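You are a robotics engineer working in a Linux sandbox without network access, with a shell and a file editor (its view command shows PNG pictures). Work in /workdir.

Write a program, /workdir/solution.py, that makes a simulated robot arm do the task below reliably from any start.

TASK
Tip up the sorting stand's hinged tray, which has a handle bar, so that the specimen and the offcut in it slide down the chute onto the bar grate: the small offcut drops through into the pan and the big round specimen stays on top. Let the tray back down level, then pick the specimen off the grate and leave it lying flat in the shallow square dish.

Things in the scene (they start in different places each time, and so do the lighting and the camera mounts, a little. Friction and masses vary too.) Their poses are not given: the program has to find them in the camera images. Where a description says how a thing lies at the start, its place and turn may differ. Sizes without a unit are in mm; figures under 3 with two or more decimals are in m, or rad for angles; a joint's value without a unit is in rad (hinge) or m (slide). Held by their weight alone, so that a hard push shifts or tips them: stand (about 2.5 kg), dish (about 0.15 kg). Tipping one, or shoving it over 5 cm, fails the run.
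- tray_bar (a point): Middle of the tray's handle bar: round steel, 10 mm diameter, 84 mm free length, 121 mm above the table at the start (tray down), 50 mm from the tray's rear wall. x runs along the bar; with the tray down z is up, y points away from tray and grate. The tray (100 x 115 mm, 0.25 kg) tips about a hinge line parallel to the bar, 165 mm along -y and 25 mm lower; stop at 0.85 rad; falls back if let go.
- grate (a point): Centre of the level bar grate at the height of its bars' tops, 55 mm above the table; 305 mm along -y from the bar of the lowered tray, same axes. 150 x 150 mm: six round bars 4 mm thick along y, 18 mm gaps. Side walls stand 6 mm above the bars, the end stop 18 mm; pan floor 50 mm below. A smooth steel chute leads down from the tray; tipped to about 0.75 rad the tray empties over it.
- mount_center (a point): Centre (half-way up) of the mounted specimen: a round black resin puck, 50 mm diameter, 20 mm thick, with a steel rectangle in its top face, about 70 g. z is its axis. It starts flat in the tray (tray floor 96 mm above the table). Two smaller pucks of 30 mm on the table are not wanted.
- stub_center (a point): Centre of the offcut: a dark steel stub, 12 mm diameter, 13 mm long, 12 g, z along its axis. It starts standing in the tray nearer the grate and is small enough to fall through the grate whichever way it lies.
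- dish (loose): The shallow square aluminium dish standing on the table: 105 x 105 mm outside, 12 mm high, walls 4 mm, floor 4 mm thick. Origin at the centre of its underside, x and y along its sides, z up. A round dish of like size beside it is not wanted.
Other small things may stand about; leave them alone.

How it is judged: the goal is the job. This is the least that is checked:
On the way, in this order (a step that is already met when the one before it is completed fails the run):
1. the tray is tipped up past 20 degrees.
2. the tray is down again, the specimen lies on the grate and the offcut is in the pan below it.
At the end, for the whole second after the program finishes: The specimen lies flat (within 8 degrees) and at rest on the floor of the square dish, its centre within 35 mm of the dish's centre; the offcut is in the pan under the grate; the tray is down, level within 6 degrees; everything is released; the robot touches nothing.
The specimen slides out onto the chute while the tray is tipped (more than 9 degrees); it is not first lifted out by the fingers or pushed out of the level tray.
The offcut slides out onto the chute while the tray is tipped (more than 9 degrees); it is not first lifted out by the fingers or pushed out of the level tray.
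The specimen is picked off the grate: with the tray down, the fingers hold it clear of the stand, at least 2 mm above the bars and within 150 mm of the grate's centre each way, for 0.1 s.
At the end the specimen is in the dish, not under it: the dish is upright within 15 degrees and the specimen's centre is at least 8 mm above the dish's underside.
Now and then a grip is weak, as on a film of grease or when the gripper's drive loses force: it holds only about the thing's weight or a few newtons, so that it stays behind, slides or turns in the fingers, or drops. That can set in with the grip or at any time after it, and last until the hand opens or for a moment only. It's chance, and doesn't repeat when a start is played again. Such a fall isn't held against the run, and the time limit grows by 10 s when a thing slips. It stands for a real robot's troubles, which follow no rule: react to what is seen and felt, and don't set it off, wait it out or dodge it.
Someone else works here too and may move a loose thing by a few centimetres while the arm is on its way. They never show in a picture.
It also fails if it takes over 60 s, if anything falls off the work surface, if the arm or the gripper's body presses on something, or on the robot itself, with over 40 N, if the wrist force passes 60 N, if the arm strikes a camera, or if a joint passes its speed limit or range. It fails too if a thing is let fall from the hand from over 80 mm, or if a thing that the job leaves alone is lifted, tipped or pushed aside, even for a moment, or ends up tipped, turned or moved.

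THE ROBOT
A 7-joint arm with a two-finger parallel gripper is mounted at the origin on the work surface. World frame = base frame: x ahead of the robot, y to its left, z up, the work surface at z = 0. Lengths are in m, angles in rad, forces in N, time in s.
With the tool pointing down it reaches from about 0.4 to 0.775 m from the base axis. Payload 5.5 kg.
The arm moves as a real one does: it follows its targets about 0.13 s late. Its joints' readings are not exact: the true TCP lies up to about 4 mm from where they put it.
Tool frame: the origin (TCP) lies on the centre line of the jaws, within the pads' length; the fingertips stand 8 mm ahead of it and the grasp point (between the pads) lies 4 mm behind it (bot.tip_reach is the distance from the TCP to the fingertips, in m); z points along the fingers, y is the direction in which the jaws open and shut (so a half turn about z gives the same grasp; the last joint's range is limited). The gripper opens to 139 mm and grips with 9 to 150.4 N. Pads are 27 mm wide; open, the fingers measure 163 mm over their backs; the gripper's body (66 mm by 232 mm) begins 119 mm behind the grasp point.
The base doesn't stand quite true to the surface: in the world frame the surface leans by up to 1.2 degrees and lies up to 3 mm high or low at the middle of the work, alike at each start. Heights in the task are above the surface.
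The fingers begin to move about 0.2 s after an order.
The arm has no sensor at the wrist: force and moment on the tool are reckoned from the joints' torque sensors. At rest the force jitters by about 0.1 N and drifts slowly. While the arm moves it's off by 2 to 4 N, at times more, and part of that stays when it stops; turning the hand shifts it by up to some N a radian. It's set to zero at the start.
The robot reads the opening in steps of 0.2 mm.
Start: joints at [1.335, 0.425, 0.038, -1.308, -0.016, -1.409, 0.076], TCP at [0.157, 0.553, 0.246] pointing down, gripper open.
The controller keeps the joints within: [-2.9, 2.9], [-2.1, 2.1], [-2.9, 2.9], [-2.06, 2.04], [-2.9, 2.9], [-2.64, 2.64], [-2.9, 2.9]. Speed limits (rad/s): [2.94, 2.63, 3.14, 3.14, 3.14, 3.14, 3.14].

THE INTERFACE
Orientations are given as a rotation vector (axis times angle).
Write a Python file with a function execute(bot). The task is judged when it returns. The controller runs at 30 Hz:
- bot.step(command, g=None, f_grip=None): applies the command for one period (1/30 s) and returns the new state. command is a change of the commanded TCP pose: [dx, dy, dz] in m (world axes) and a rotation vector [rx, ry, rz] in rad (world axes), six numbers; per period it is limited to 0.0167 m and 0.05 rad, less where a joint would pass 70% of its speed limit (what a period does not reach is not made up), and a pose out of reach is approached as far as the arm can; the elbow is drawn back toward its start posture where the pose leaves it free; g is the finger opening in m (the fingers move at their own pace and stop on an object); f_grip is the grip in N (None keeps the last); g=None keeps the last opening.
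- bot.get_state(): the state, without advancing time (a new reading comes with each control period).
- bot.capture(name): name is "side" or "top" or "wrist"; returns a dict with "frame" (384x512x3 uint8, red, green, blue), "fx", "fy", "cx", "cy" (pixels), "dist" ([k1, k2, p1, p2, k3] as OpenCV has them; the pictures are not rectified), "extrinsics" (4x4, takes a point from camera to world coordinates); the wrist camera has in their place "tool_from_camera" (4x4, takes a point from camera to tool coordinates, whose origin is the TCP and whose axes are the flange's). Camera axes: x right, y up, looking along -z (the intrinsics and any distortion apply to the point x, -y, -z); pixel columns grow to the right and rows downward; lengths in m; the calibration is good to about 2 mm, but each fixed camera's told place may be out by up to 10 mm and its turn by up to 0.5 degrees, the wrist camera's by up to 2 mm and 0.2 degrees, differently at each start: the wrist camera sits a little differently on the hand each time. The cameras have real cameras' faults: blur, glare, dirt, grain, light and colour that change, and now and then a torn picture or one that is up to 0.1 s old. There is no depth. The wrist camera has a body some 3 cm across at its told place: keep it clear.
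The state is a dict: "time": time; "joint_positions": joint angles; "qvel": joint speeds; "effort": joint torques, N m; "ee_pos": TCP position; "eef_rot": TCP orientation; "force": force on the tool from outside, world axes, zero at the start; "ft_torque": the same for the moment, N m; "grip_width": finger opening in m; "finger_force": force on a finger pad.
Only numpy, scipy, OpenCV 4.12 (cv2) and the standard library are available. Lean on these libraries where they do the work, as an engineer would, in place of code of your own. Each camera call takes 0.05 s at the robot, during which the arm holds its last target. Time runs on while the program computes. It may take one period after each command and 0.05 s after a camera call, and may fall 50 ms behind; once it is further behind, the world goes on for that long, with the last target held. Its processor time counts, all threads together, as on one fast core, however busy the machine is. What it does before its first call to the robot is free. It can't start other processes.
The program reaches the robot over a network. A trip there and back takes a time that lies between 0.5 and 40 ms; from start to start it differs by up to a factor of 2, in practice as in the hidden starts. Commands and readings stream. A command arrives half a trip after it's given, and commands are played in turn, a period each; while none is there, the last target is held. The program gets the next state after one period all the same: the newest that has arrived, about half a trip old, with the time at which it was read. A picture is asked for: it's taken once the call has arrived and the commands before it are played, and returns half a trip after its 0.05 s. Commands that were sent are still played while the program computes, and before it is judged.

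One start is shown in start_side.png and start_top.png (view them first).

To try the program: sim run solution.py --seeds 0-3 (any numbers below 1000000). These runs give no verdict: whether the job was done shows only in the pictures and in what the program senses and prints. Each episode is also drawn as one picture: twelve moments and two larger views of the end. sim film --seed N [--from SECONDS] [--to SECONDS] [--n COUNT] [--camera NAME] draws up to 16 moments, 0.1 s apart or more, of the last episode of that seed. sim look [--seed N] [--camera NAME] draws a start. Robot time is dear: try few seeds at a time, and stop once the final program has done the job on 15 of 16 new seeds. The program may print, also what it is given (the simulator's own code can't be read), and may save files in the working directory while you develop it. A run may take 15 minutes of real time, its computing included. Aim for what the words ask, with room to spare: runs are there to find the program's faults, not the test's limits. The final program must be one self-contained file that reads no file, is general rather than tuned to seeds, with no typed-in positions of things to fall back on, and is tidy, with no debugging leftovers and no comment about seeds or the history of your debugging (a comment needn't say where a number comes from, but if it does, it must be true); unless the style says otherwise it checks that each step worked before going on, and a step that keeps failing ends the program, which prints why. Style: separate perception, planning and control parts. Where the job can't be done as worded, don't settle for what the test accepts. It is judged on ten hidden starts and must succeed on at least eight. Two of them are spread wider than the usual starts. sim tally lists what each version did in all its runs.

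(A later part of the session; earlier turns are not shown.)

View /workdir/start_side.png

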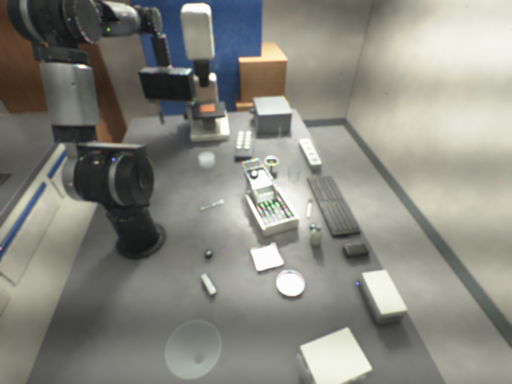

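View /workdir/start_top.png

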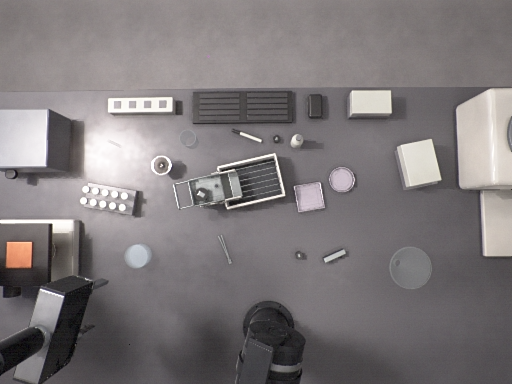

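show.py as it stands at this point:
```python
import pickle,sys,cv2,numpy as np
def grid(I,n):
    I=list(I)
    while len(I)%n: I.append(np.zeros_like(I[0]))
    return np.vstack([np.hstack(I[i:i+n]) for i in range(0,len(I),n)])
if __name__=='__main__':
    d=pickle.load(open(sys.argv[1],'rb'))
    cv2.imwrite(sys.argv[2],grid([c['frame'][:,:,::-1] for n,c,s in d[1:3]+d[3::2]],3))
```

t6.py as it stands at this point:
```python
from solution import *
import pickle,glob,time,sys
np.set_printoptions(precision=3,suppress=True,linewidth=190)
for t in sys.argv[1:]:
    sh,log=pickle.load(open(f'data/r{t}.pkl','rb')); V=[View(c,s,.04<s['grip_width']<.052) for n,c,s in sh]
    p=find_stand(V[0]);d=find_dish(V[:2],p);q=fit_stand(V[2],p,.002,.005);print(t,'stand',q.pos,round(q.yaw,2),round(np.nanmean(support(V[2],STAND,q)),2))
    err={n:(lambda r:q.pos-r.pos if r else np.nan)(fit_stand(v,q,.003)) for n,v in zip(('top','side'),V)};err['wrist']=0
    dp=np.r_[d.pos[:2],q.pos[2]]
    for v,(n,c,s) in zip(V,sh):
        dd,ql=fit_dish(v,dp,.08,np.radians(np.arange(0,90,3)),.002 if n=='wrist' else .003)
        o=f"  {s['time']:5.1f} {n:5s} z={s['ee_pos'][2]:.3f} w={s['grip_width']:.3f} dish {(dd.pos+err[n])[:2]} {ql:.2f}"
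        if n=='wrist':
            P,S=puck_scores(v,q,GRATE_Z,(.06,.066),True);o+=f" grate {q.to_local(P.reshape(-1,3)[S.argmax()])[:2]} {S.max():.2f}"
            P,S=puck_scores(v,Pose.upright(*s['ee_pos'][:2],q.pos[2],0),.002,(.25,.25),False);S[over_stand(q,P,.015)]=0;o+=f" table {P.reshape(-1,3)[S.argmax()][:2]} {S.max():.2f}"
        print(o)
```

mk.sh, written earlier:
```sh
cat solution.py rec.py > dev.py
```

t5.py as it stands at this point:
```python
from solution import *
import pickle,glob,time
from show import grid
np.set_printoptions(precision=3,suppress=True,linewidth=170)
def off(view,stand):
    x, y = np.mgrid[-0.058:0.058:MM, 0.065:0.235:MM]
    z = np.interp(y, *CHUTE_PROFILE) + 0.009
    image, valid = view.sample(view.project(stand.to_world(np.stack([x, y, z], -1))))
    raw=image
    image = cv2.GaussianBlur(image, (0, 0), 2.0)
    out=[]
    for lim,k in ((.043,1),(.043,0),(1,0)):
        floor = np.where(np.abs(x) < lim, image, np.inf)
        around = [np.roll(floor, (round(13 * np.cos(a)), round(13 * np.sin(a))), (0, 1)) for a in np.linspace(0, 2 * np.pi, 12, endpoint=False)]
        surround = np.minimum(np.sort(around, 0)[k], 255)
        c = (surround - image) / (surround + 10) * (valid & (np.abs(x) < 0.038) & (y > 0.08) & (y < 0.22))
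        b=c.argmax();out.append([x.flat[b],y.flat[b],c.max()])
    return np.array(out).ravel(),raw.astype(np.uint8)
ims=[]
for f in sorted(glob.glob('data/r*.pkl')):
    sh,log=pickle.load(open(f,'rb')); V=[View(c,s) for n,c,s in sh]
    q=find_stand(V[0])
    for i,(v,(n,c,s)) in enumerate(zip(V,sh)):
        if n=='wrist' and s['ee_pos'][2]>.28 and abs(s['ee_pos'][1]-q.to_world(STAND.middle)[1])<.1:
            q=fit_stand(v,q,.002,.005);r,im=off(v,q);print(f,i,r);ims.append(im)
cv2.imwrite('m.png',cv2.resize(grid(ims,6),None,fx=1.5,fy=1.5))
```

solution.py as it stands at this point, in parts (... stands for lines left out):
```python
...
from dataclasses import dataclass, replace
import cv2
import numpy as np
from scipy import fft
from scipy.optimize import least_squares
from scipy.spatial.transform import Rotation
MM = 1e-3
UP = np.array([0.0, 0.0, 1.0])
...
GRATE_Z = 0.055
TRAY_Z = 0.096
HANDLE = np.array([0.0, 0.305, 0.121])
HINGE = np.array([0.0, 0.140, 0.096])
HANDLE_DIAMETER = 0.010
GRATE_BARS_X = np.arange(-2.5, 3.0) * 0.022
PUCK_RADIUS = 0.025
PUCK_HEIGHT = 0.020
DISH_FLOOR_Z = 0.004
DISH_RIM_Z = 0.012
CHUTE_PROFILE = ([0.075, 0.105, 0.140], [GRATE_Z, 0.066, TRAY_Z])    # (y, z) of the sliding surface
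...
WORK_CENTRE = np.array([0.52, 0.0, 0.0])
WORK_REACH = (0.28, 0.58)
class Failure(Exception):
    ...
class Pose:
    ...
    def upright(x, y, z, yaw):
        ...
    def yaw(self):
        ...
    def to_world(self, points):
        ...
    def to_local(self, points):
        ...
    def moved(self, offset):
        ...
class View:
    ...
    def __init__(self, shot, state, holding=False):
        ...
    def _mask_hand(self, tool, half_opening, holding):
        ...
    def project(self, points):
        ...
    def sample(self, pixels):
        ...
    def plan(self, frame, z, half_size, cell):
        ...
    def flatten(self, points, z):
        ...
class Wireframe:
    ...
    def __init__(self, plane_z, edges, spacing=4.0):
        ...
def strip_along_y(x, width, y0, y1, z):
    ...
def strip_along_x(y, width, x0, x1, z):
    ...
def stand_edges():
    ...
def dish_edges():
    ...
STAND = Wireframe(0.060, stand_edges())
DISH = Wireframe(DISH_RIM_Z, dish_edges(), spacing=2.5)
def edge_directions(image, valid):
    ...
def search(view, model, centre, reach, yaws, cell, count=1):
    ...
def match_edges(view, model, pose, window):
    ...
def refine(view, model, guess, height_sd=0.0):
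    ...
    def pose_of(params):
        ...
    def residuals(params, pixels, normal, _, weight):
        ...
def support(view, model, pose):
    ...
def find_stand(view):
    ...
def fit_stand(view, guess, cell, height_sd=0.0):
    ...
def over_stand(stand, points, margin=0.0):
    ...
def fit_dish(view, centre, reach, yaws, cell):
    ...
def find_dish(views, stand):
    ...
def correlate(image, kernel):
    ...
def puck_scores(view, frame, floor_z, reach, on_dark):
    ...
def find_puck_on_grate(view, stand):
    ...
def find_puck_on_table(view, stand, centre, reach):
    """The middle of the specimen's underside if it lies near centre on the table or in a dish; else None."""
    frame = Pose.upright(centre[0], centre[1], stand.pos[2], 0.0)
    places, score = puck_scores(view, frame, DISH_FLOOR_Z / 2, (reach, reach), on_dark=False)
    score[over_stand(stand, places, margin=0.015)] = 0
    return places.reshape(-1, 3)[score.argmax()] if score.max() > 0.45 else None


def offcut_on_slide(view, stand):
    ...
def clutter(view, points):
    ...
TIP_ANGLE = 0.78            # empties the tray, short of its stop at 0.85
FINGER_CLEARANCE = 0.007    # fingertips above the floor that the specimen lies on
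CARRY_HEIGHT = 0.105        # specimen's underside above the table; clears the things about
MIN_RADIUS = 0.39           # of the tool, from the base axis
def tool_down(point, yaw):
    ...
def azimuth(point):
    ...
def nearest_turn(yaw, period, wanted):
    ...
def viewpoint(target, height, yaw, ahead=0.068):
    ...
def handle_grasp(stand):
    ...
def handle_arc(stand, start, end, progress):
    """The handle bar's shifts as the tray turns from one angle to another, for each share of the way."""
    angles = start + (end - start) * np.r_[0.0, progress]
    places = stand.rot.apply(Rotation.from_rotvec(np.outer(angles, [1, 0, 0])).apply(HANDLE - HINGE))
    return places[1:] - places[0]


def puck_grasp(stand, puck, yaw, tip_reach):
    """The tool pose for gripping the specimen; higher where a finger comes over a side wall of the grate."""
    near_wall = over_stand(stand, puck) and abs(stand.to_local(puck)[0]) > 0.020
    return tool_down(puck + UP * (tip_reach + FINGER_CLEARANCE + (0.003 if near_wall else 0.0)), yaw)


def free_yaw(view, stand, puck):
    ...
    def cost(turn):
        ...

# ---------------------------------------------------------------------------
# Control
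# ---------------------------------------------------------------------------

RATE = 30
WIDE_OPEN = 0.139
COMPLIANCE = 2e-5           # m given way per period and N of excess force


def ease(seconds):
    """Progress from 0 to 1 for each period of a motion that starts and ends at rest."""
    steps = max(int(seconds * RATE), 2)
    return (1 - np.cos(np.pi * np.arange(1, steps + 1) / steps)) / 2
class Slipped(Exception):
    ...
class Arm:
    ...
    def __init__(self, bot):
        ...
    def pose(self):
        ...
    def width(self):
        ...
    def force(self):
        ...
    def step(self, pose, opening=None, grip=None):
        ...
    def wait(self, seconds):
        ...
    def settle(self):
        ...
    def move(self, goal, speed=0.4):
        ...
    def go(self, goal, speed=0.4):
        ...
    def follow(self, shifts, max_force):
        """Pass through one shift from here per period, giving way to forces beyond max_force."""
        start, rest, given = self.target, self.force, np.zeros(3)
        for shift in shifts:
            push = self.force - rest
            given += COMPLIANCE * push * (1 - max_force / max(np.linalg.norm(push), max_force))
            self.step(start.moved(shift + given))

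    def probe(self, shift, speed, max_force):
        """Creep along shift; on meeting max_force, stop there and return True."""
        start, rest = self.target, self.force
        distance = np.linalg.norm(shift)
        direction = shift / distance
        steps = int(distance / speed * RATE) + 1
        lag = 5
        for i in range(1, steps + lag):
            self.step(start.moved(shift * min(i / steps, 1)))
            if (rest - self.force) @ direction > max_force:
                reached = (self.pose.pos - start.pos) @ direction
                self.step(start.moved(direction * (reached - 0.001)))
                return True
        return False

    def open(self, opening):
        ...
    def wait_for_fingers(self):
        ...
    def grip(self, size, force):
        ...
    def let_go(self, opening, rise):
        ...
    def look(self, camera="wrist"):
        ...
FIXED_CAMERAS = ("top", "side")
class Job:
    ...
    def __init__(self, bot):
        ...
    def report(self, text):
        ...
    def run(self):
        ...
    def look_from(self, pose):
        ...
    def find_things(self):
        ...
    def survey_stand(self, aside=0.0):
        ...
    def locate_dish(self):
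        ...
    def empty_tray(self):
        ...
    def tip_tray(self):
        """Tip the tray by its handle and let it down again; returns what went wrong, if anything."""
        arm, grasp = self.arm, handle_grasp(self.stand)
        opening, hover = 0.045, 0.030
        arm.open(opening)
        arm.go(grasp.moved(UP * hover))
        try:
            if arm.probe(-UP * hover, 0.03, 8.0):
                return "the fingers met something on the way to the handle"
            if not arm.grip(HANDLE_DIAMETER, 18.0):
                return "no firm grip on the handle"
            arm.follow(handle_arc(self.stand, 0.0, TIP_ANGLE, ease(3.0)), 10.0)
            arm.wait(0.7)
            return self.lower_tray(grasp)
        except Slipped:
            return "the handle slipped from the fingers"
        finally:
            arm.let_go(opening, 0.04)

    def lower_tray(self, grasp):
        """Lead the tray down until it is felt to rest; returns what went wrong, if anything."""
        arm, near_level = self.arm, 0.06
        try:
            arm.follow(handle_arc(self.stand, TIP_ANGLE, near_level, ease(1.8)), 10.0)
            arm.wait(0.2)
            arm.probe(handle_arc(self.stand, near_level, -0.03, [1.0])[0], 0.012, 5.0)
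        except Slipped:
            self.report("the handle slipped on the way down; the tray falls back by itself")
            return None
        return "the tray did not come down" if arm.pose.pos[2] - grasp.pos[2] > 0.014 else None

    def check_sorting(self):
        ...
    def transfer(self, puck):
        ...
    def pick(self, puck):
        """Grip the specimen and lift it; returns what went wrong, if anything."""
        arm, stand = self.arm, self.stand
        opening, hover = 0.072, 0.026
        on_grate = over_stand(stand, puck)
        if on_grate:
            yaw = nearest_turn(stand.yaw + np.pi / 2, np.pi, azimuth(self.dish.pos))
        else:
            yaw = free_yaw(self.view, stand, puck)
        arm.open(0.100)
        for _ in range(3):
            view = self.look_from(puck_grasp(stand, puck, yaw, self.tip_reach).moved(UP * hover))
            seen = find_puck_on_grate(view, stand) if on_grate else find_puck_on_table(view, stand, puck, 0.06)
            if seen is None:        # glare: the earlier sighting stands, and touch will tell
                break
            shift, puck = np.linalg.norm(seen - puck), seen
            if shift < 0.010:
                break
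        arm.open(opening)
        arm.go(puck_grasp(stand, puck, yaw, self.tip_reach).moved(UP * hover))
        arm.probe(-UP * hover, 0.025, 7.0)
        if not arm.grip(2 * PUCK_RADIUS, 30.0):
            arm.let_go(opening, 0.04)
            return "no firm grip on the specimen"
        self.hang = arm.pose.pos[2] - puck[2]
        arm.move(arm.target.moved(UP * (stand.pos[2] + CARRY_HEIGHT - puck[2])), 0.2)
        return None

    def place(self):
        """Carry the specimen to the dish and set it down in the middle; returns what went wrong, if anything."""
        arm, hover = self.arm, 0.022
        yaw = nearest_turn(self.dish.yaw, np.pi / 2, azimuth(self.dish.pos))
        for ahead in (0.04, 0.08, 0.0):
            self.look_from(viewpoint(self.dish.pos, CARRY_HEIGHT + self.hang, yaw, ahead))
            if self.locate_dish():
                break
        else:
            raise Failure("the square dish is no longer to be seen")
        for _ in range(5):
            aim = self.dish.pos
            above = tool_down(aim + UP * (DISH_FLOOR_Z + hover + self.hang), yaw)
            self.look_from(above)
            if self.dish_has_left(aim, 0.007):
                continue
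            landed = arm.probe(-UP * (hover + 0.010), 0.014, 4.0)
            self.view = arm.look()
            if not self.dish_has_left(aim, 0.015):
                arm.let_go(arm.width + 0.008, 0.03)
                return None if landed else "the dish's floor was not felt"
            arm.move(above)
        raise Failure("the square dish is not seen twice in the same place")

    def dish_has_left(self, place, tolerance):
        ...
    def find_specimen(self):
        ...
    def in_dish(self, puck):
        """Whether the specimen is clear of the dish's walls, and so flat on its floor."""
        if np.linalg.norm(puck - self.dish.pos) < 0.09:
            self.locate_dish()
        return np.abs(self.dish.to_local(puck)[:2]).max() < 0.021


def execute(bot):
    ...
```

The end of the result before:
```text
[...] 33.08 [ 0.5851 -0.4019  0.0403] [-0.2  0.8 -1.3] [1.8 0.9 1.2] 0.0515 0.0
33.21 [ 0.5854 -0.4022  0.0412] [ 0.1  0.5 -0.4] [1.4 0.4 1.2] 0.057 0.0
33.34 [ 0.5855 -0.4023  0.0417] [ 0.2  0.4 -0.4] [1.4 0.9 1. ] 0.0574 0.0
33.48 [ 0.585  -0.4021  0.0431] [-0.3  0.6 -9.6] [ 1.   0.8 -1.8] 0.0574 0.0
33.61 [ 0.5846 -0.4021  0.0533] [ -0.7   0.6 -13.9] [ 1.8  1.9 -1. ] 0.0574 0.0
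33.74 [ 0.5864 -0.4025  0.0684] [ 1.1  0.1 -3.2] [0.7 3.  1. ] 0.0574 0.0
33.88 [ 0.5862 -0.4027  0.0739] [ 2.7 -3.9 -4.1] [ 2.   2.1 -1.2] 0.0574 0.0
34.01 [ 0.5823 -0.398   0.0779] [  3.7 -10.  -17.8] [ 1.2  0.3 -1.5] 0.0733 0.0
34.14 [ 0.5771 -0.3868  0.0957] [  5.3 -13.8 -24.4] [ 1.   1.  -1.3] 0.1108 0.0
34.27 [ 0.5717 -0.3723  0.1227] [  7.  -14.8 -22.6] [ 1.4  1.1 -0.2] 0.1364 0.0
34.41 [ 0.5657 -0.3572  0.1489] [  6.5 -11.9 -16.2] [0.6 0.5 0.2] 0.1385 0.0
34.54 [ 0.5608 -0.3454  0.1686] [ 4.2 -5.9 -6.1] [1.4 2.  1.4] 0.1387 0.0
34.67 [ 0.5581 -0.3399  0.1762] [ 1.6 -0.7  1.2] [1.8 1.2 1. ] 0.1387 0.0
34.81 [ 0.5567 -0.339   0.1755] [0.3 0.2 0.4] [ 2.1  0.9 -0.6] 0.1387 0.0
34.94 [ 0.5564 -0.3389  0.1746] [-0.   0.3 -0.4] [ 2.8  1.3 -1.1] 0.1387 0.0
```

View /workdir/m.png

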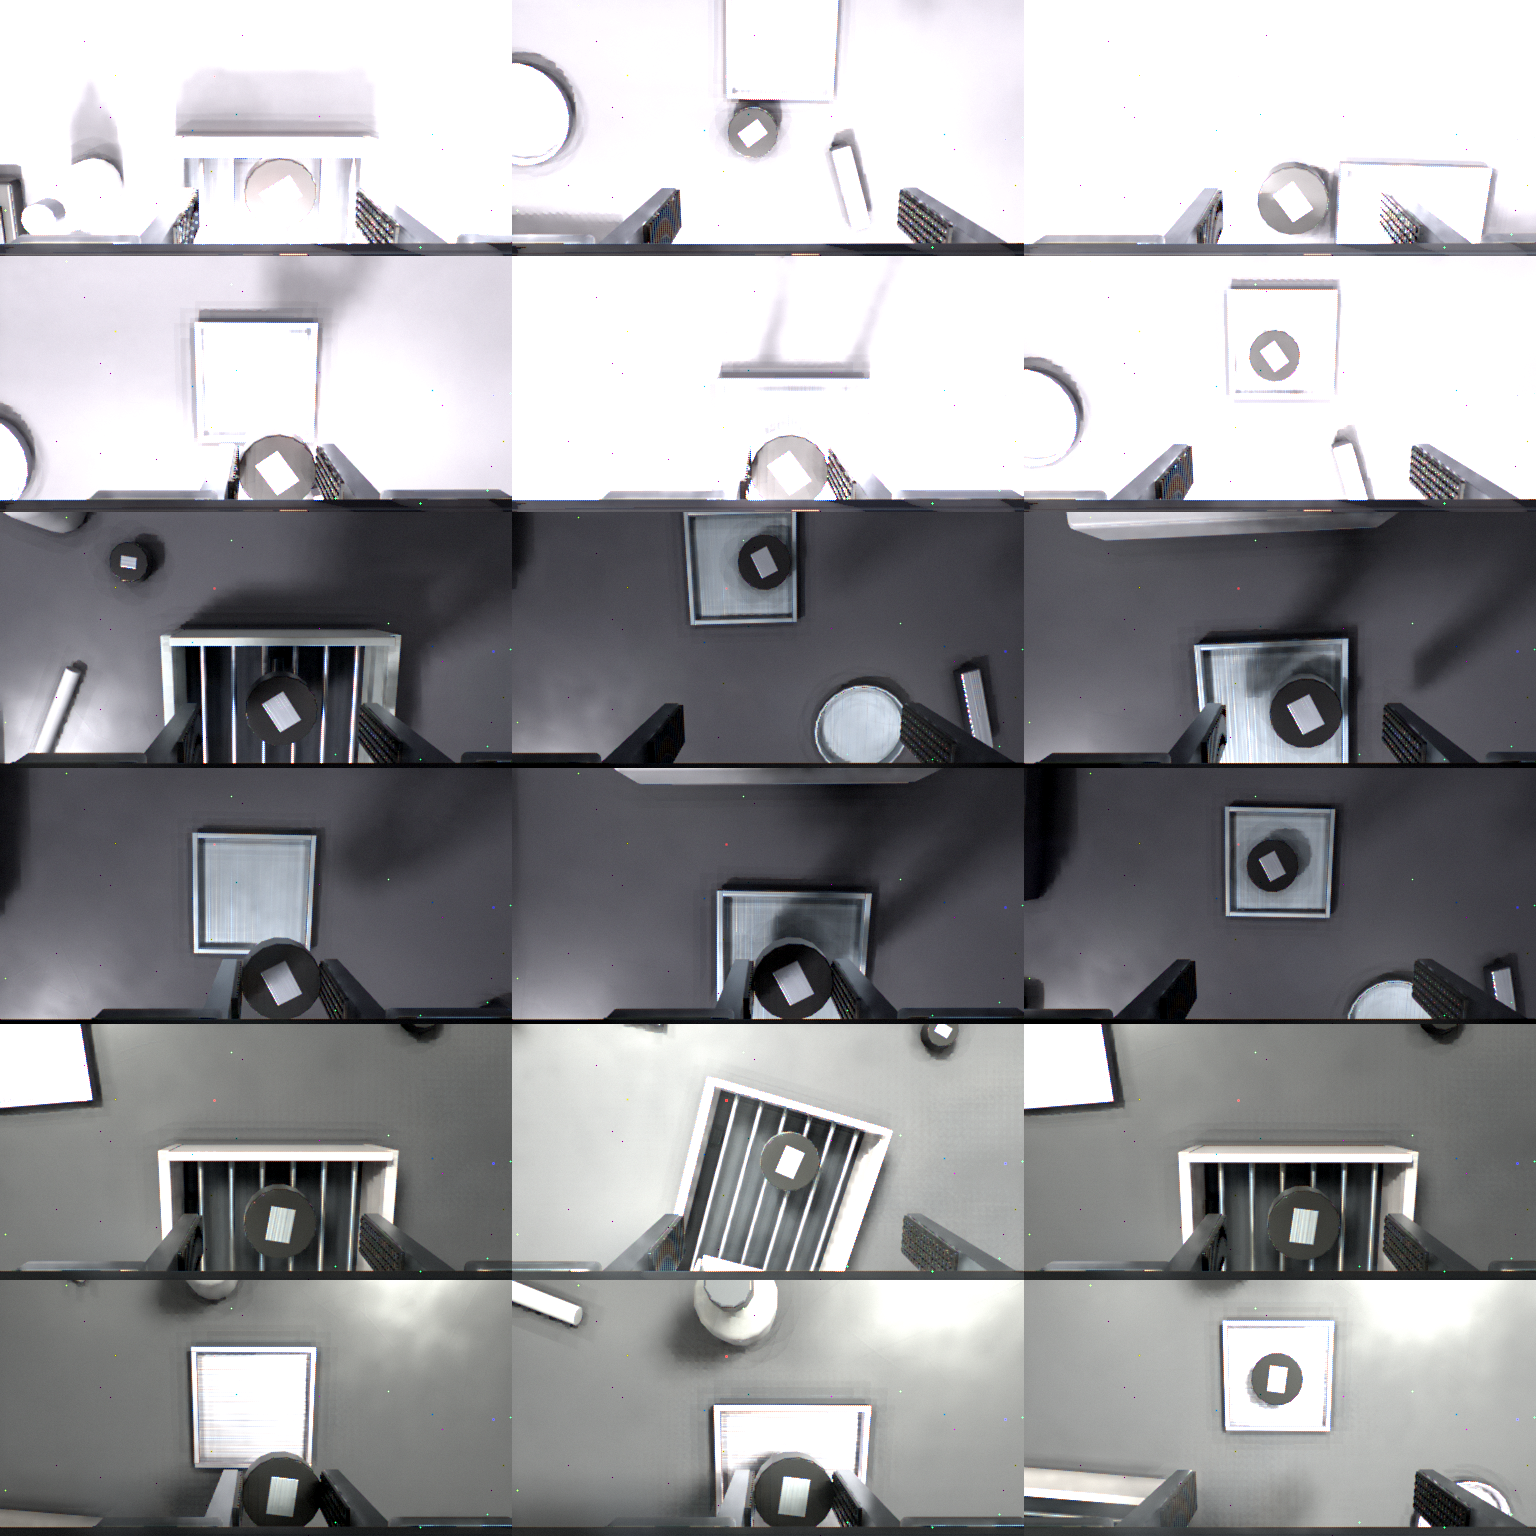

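```bash
cd /workdir; cat > t7.py <<'E'
from solution import *
import pickle,glob,sys
from show import grid
np.set_printoptions(precision=3,suppress=True,linewidth=190)
rim=25;size=28
rows, cols = np.mgrid[-size:size + 1, -size:size + 1]
radius, outward = np.hypot(rows, cols), np.exp(1j * np.arctan2(cols, rows))
circle = np.exp(-(radius - rim) ** 2);circle /= circle.sum()
ring = (radius > 17) & (radius < 22)
middle = ((radius > 5) & (radius < 17)) / (6 * np.pi * np.maximum(radius, 1))
R=[]
for f in sorted(glob.glob('data/r*.pkl'))+sorted(glob.glob('data/p[123].pkl')):
    sh=pickle.load(open(f,'rb'));sh=sh[0] if '/r' in f else sh
    V=[View(c,s,.04<s['grip_width']<.052) for n,c,s in sh]
    p=find_stand(V[0]);W=[(v,s) for v,(n,c,s) in zip(V,sh) if n=='wrist'];q=fit_stand(W[0][0],p,.002,.005)
    for v,s in W:
        if s['grip_width']<.06: continue
        P,S=puck_scores(v,Pose.upright(*s['ee_pos'][:2],q.pos[2],0),.002,(.25,.25),False);S[over_stand(q,P,.015)]=0
        if S.max()>.3:
            c=P.reshape(-1,3)[S.argmax()];im,va=v.plan(Pose.upright(*c,0),.02,(.04,.04),MM);F=edge_directions(im,va)
            R.append((S.max(),f,[correlate(a,k)[40,40] for a,k in ((F,circle*outward),(np.abs(F),ring/ring.sum()),(F,-middle*outward))],im))
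R.sort(key=lambda r:r[0])
for r in R:print(round(r[0],2),r[1],np.array(r[2]))
cv2.imwrite('m.png',cv2.resize(grid([r[3].astype(np.uint8) for r in R],9),None,fx=2,fy=2))
E
python3 t7.py
```

View /workdir/m.png

```text
0.3 data/r17751_560.pkl [0.271 0.456 0.973]
0.3 data/r17751_560.pkl [0.295 0.473 0.961]
0.3 data/r17751_560.pkl [0.263 0.447 0.974]
0.3 data/r16949_342.pkl [0.18  0.369 0.986]
0.3 data/r16949_345.pkl [0.132 0.327 1.018]
0.31 data/r17709_192.pkl [0.122 0.309 0.999]
0.32 data/r16949_192.pkl [0.108 0.285 0.992]
0.32 data/p1.pkl [0.29  0.467 0.994]
0.32 data/p2.pkl [0.3   0.478 0.999]
0.32 data/p1.pkl [0.292 0.469 0.998]
0.33 data/p2.pkl [0.303 0.463 0.972]
0.33 data/r16949_192.pkl [0.145 0.288 0.942]
0.39 data/p1.pkl [0.202 0.308 0.995]
0.4 data/p1.pkl [0.203 0.301 1.003]
0.42 data/r18016_560.pkl [0.272 0.349 1.017]
0.48 data/r18264_255.pkl [0.299 0.309 0.98 ]
0.6 data/r18120_581.pkl [0.528 0.429 1.164]
0.64 data/r18120_581.pkl [0.5   0.355 1.273]
0.99 data/r17710_913.pkl [0.735 0.248 1.121]
1.07 data/r18120_581.pkl [0.779 0.204 1.241]
1.08 data/r18016_560.pkl [0.809 0.23  1.44 ]
1.11 data/r18191_463.pkl [0.767 0.155 1.313]
1.14 data/r18191_463.pkl [0.755 0.12  1.18 ]
1.15 data/r17709_192.pkl [0.809 0.158 1.484]
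1.16 data/r18191_463.pkl [0.787 0.131 1.071]
1.17 data/r17711_151.pkl [0.851 0.181 1.526]
1.21 data/r18264_255.pkl [0.869 0.157 1.428]
```

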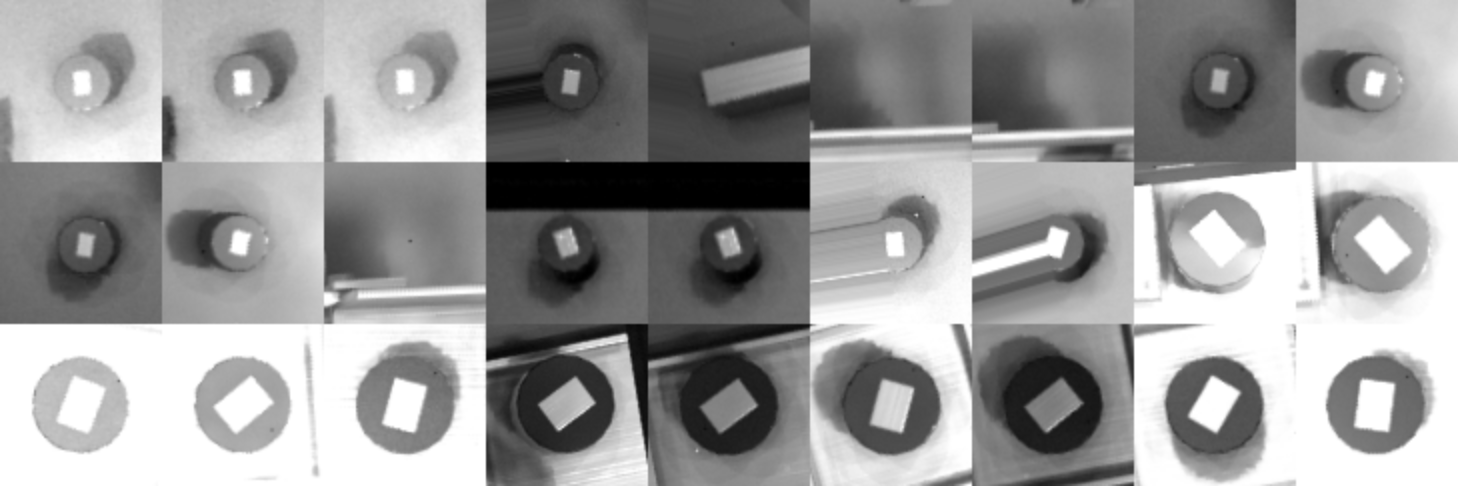

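```bash
cd /workdir; python3 - <<'E'
s=open('solution.py').read()
def rep(a,b):
    global s
    assert s.count(a)==1,a
    s=s.replace(a,b)
def block(a,b,new):
    global s
    i=s.index(a);j=s.index(b,i);s=s[:i]+new+s[j:]
rep("np.exp(-(radius - rim) ** 2)","np.exp(-((radius - rim + 0.4) / 1.2) ** 2)")
rep("(radius > 17) & (radius < 22)","(radius > 17) & (radius < 21.5)")
rep("(radius > 5) & (radius < 17)","(radius > 8) & (radius < 17)")
rep("arm.probe(-UP * hover, 0.03, 8.0)","arm.probe(-UP * hover, 0.03)")
rep("[1.0])[0], 0.012, 5.0)","[1.0])[0], 0.012)")
rep("arm.probe(-UP * hover, 0.025, 7.0)","arm.probe(-UP * hover, 0.025)")
rep("0.014, 4.0)","0.013)")
rep('''def probe(self, shift, speed, max_force):
        """Creep along shift; on meeting max_force, stop there and return True."""''','''def probe(self, shift, speed):
        """Creep along shift; on touching something, stop there and return True."""''')
rep("@ direction > max_force:","@ direction > TOUCH_FORCE:")
rep("COMPLIANCE = 2e-5 ","TOUCH_FORCE = 8.0           # N; well above the force reading's error while the arm moves\nCOMPLIANCE = 2e-5 ")
block("def puck_grasp","# ------",'''def finger_footprints(puck, yaw):
    """For each finger, the ground it passes over while closing on the specimen."""
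    x, y = np.mgrid[-0.016:0.016:MM, 0.022:0.054:MM]
    ground = np.stack([x, y, np.full_like(x, 0.005)], -1)
    return np.array([Pose.upright(*puck, yaw + side).to_world(ground) for side in (0, np.pi)])


def over_rim(dish, points):
    """Which world points lie over the dish's walls."""
    return np.abs(np.abs(dish.to_local(points)[..., :2]).max(-1) - 0.0505) < 0.004


def plan_grate_grasp(stand, dish, puck):
    """Tool yaw and fingertip clearance: jaws across the bars, and above a side wall if one is near."""
    near_wall = abs(stand.to_local(puck)[0]) > 0.020
    return (nearest_turn(stand.yaw + np.pi / 2, np.pi, azimuth(dish.pos)),
            FINGER_CLEARANCE + (0.003 if near_wall else 0.0))


def plan_table_grasp(stand, dish, puck, view):
    """Tool yaw and fingertip clearance at table level: where the fingers have most room."""
    def cost(turn):
        fingers = finger_footprints(puck, azimuth(puck) + turn)
        return (0.02 * abs(turn) + 20 * over_stand(stand, fingers, 0.004).mean()
                + 5 * over_rim(dish, fingers).mean() + sum(clutter(view, finger) for finger in fingers))

    yaw = azimuth(puck) + min(np.radians(np.arange(-90, 91, 15)), key=cost)
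    return yaw, DISH_RIM_Z if over_rim(dish, finger_footprints(puck, yaw)).any() else FINGER_CLEARANCE


''')
block("        on_grate = over_stand(stand, puck)","        arm.probe(-UP * hover, 0.025)",'''        on_grate = over_stand(stand, puck)
        if on_grate:
            yaw, clearance = plan_grate_grasp(stand, self.dish, puck)
        else:
            yaw, clearance = plan_table_grasp(stand, self.dish, puck, self.view)
        above = UP * (self.tip_reach + clearance + hover)
        arm.open(0.100)
        for _ in range(3):
            view = self.look_from(tool_down(puck + above, yaw))
            seen = find_puck_on_grate(view, stand) if on_grate else find_puck_on_table(view, stand, puck, 0.06)
            if seen is None:        # glare: the earlier sighting stands, and the grip's width will tell
                break
            shift, puck = np.linalg.norm(seen - puck), seen
            if shift < 0.010:
                break
        arm.open(opening)
        arm.go(tool_down(puck + above, yaw))
''')
rep("if np.linalg.norm(puck - self.dish.pos) < 0.09:","if np.linalg.norm(puck - self.dish.pos) < 0.15:")
open('solution.py','w').write(s)
E
sed -i 's/np.exp(-(radius - rim) \*\* 2)/np.exp(-((radius - rim + 0.4) \/ 1.2) ** 2)/; s/radius < 22/radius < 21.5/; s/radius > 5/radius > 8/; s/S.max()>.3/S.max()>.2/' t7.py; python3 t7.py;  python3 t6.py 17710_913 17709_192 17711_151 17751_560 18120_581 18191_463 18264_255 | grep -o "grate.*table" | awk '{print $(NF-1)}' | sort -n | tr '\n' ' '
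```

```text
0.2 data/r16949_192.pkl [0.091 0.291 0.809]
0.21 data/r16949_345.pkl [0.275 0.272 0.407]
0.21 data/p1.pkl [0.165 0.326 0.74 ]
0.21 data/r16949_192.pkl [0.35  0.181 0.081]
0.21 data/p3.pkl [0.133 0.393 0.939]
0.22 data/r16949_192.pkl [0.14  0.29  0.735]
0.23 data/r17709_192.pkl [0.086 0.306 0.896]
0.23 data/r16949_345.pkl [0.134 0.352 0.892]
0.23 data/p2.pkl [0.177 0.137 0.379]
0.23 data/p3.pkl [0.129 0.387 0.976]
0.24 data/p2.pkl [0.191 0.143 0.387]
0.25 data/r17711_151.pkl [0.316 0.221 0.311]
0.26 data/r18016_560.pkl [0.147 0.28  0.784]
0.29 data/r18264_255.pkl [0.298 0.319 0.627]
0.51 data/r18120_581.pkl [0.428 0.421 1.004]
0.57 data/r18120_581.pkl [0.407 0.34  1.083]
1.03 data/r17710_913.pkl [0.764 0.23  1.021]
1.07 data/r18016_560.pkl [0.798 0.224 1.275]
1.12 data/r18191_463.pkl [0.75  0.134 1.252]
1.12 data/r18191_463.pkl [0.733 0.112 1.158]
1.13 data/r18120_581.pkl [0.809 0.183 1.131]
1.15 data/r18191_463.pkl [0.774 0.123 1.123]
1.15 data/r17709_192.pkl [0.796 0.141 1.278]
1.17 data/r17711_151.pkl [0.827 0.158 1.317]
1.22 data/r18264_255.pkl [0.862 0.142 1.282]
-0.15 -0.11 -0.11 -0.01 -0.01 -0.01 0.00 0.00 0.00 0.00 0.00 0.00 0.00 0.00 0.00 0.00 0.00 0.00 0.00 0.00 0.00 0.00 0.00 0.02 0.04 0.07 0.09 0.09 0.09 0.09 0.10 0.10 0.11 0.23 0.41 0.46 0.50 0.50 0.52 0.57 0.57 0.58 0.59 0.61 0.61 0.64 0.68 0.69 0.70 0.73 0.74 0.78 0.80
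```

```bash
cd /workdir; sed -i 's/if score.max() > 0.45 else/if score.max() > 0.4 else/' solution.py; sh mk.sh
mkinj(){ (cat solution.py rec.py; echo "MODES=$1"; sed 's/+0.004/+0.02/; s/+7:/+12:/' inj.py) > $2; }
mkinj "[(1,24)]" i1.py; mkinj "[(2,48)]" i2.py
sim run i1.py --seeds 47;  sim run i2.py --seeds 12; sim run dev.py --seeds 29,43,50,57
```

```text
seed 47: ran (38.04 s, 0.87 s of it while the program computed)
  peaks (forces smoothed over 0.04 s; joint_speed as a share of its limit): {'wrist_N': 15.83, 'joint_speed': 0.5}
  printed:
    inject (1, 24)
     10.4 s  the handle slipped from the fingers
     23.3 s  the specimen is on the grate; tray and chute are empty
     36.6 s  done: the specimen lies in the square dish
    rec 18623_635
seed 47 drawn, picture: /workdir/pics/film_17_47.png
1 run
seed 12: ran (43.52 s, 1.43 s of it while the program computed)
  peaks (forces smoothed over 0.04 s; joint_speed as a share of its limit): {'wrist_N': 21.68, 'joint_speed': 0.55}
  printed:
    inject (2, 48)
     16.6 s  the specimen is on the grate; tray and chute are empty
     28.6 s  the specimen slipped from the fingers
     42.1 s  done: the specimen lies in the square dish
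    rec 18752_404
seed 12 drawn, picture: /workdir/pics/film_18_12.png
1 run
seed 29: ran (31.52 s, 0.95 s of it while the program computed)
  peaks (forces smoothed over 0.04 s; joint_speed as a share of its limit): {'wrist_N': 15.87, 'joint_speed': 0.48}
  printed:
     16.8 s  the specimen is on the grate; tray and chute are empty
     30.1 s  done: the specimen lies in the square dish
    rec 18839_184
seed 43: ran (31.08 s, 1.11 s of it while the program computed)
  peaks (forces smoothed over 0.04 s; joint_speed as a share of its limit): {'wrist_N': 23.0, 'joint_speed': 0.66}
  printed:
     16.4 s  the specimen is on the grate; tray and chute are empty
     29.6 s  done: the specimen lies in the square dish
    rec 18851_210
seed 50: ran (32.04 s, 1.03 s of it while the program computed)
  peaks (forces smoothed over 0.04 s; joint_speed as a share of its limit): {'wrist_N': 17.58, 'joint_speed': 0.32}
  printed:
     16.2 s  the specimen is on the grate; tray and chute are empty
     30.6 s  done: the specimen lies in the square dish
    rec 18845_402
seed 57: ran (31.44 s, 0.97 s of it while the program computed)
  peaks (forces smoothed over 0.04 s; joint_speed as a share of its limit): {'wrist_N': 16.59, 'joint_speed': 0.47}
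  printed:
     16.8 s  the specimen is on the grate; tray and chute are empty
     30.0 s  done: the specimen lies in the square dish
    rec 18838_889
seed 29 drawn, picture: /workdir/pics/film_22_29.png
seed 43 drawn, picture: /workdir/pics/film_22_43.png
seed 50 drawn, picture: /workdir/pics/film_22_50.png
seed 57 drawn, picture: /workdir/pics/film_22_57.png
4 run
```

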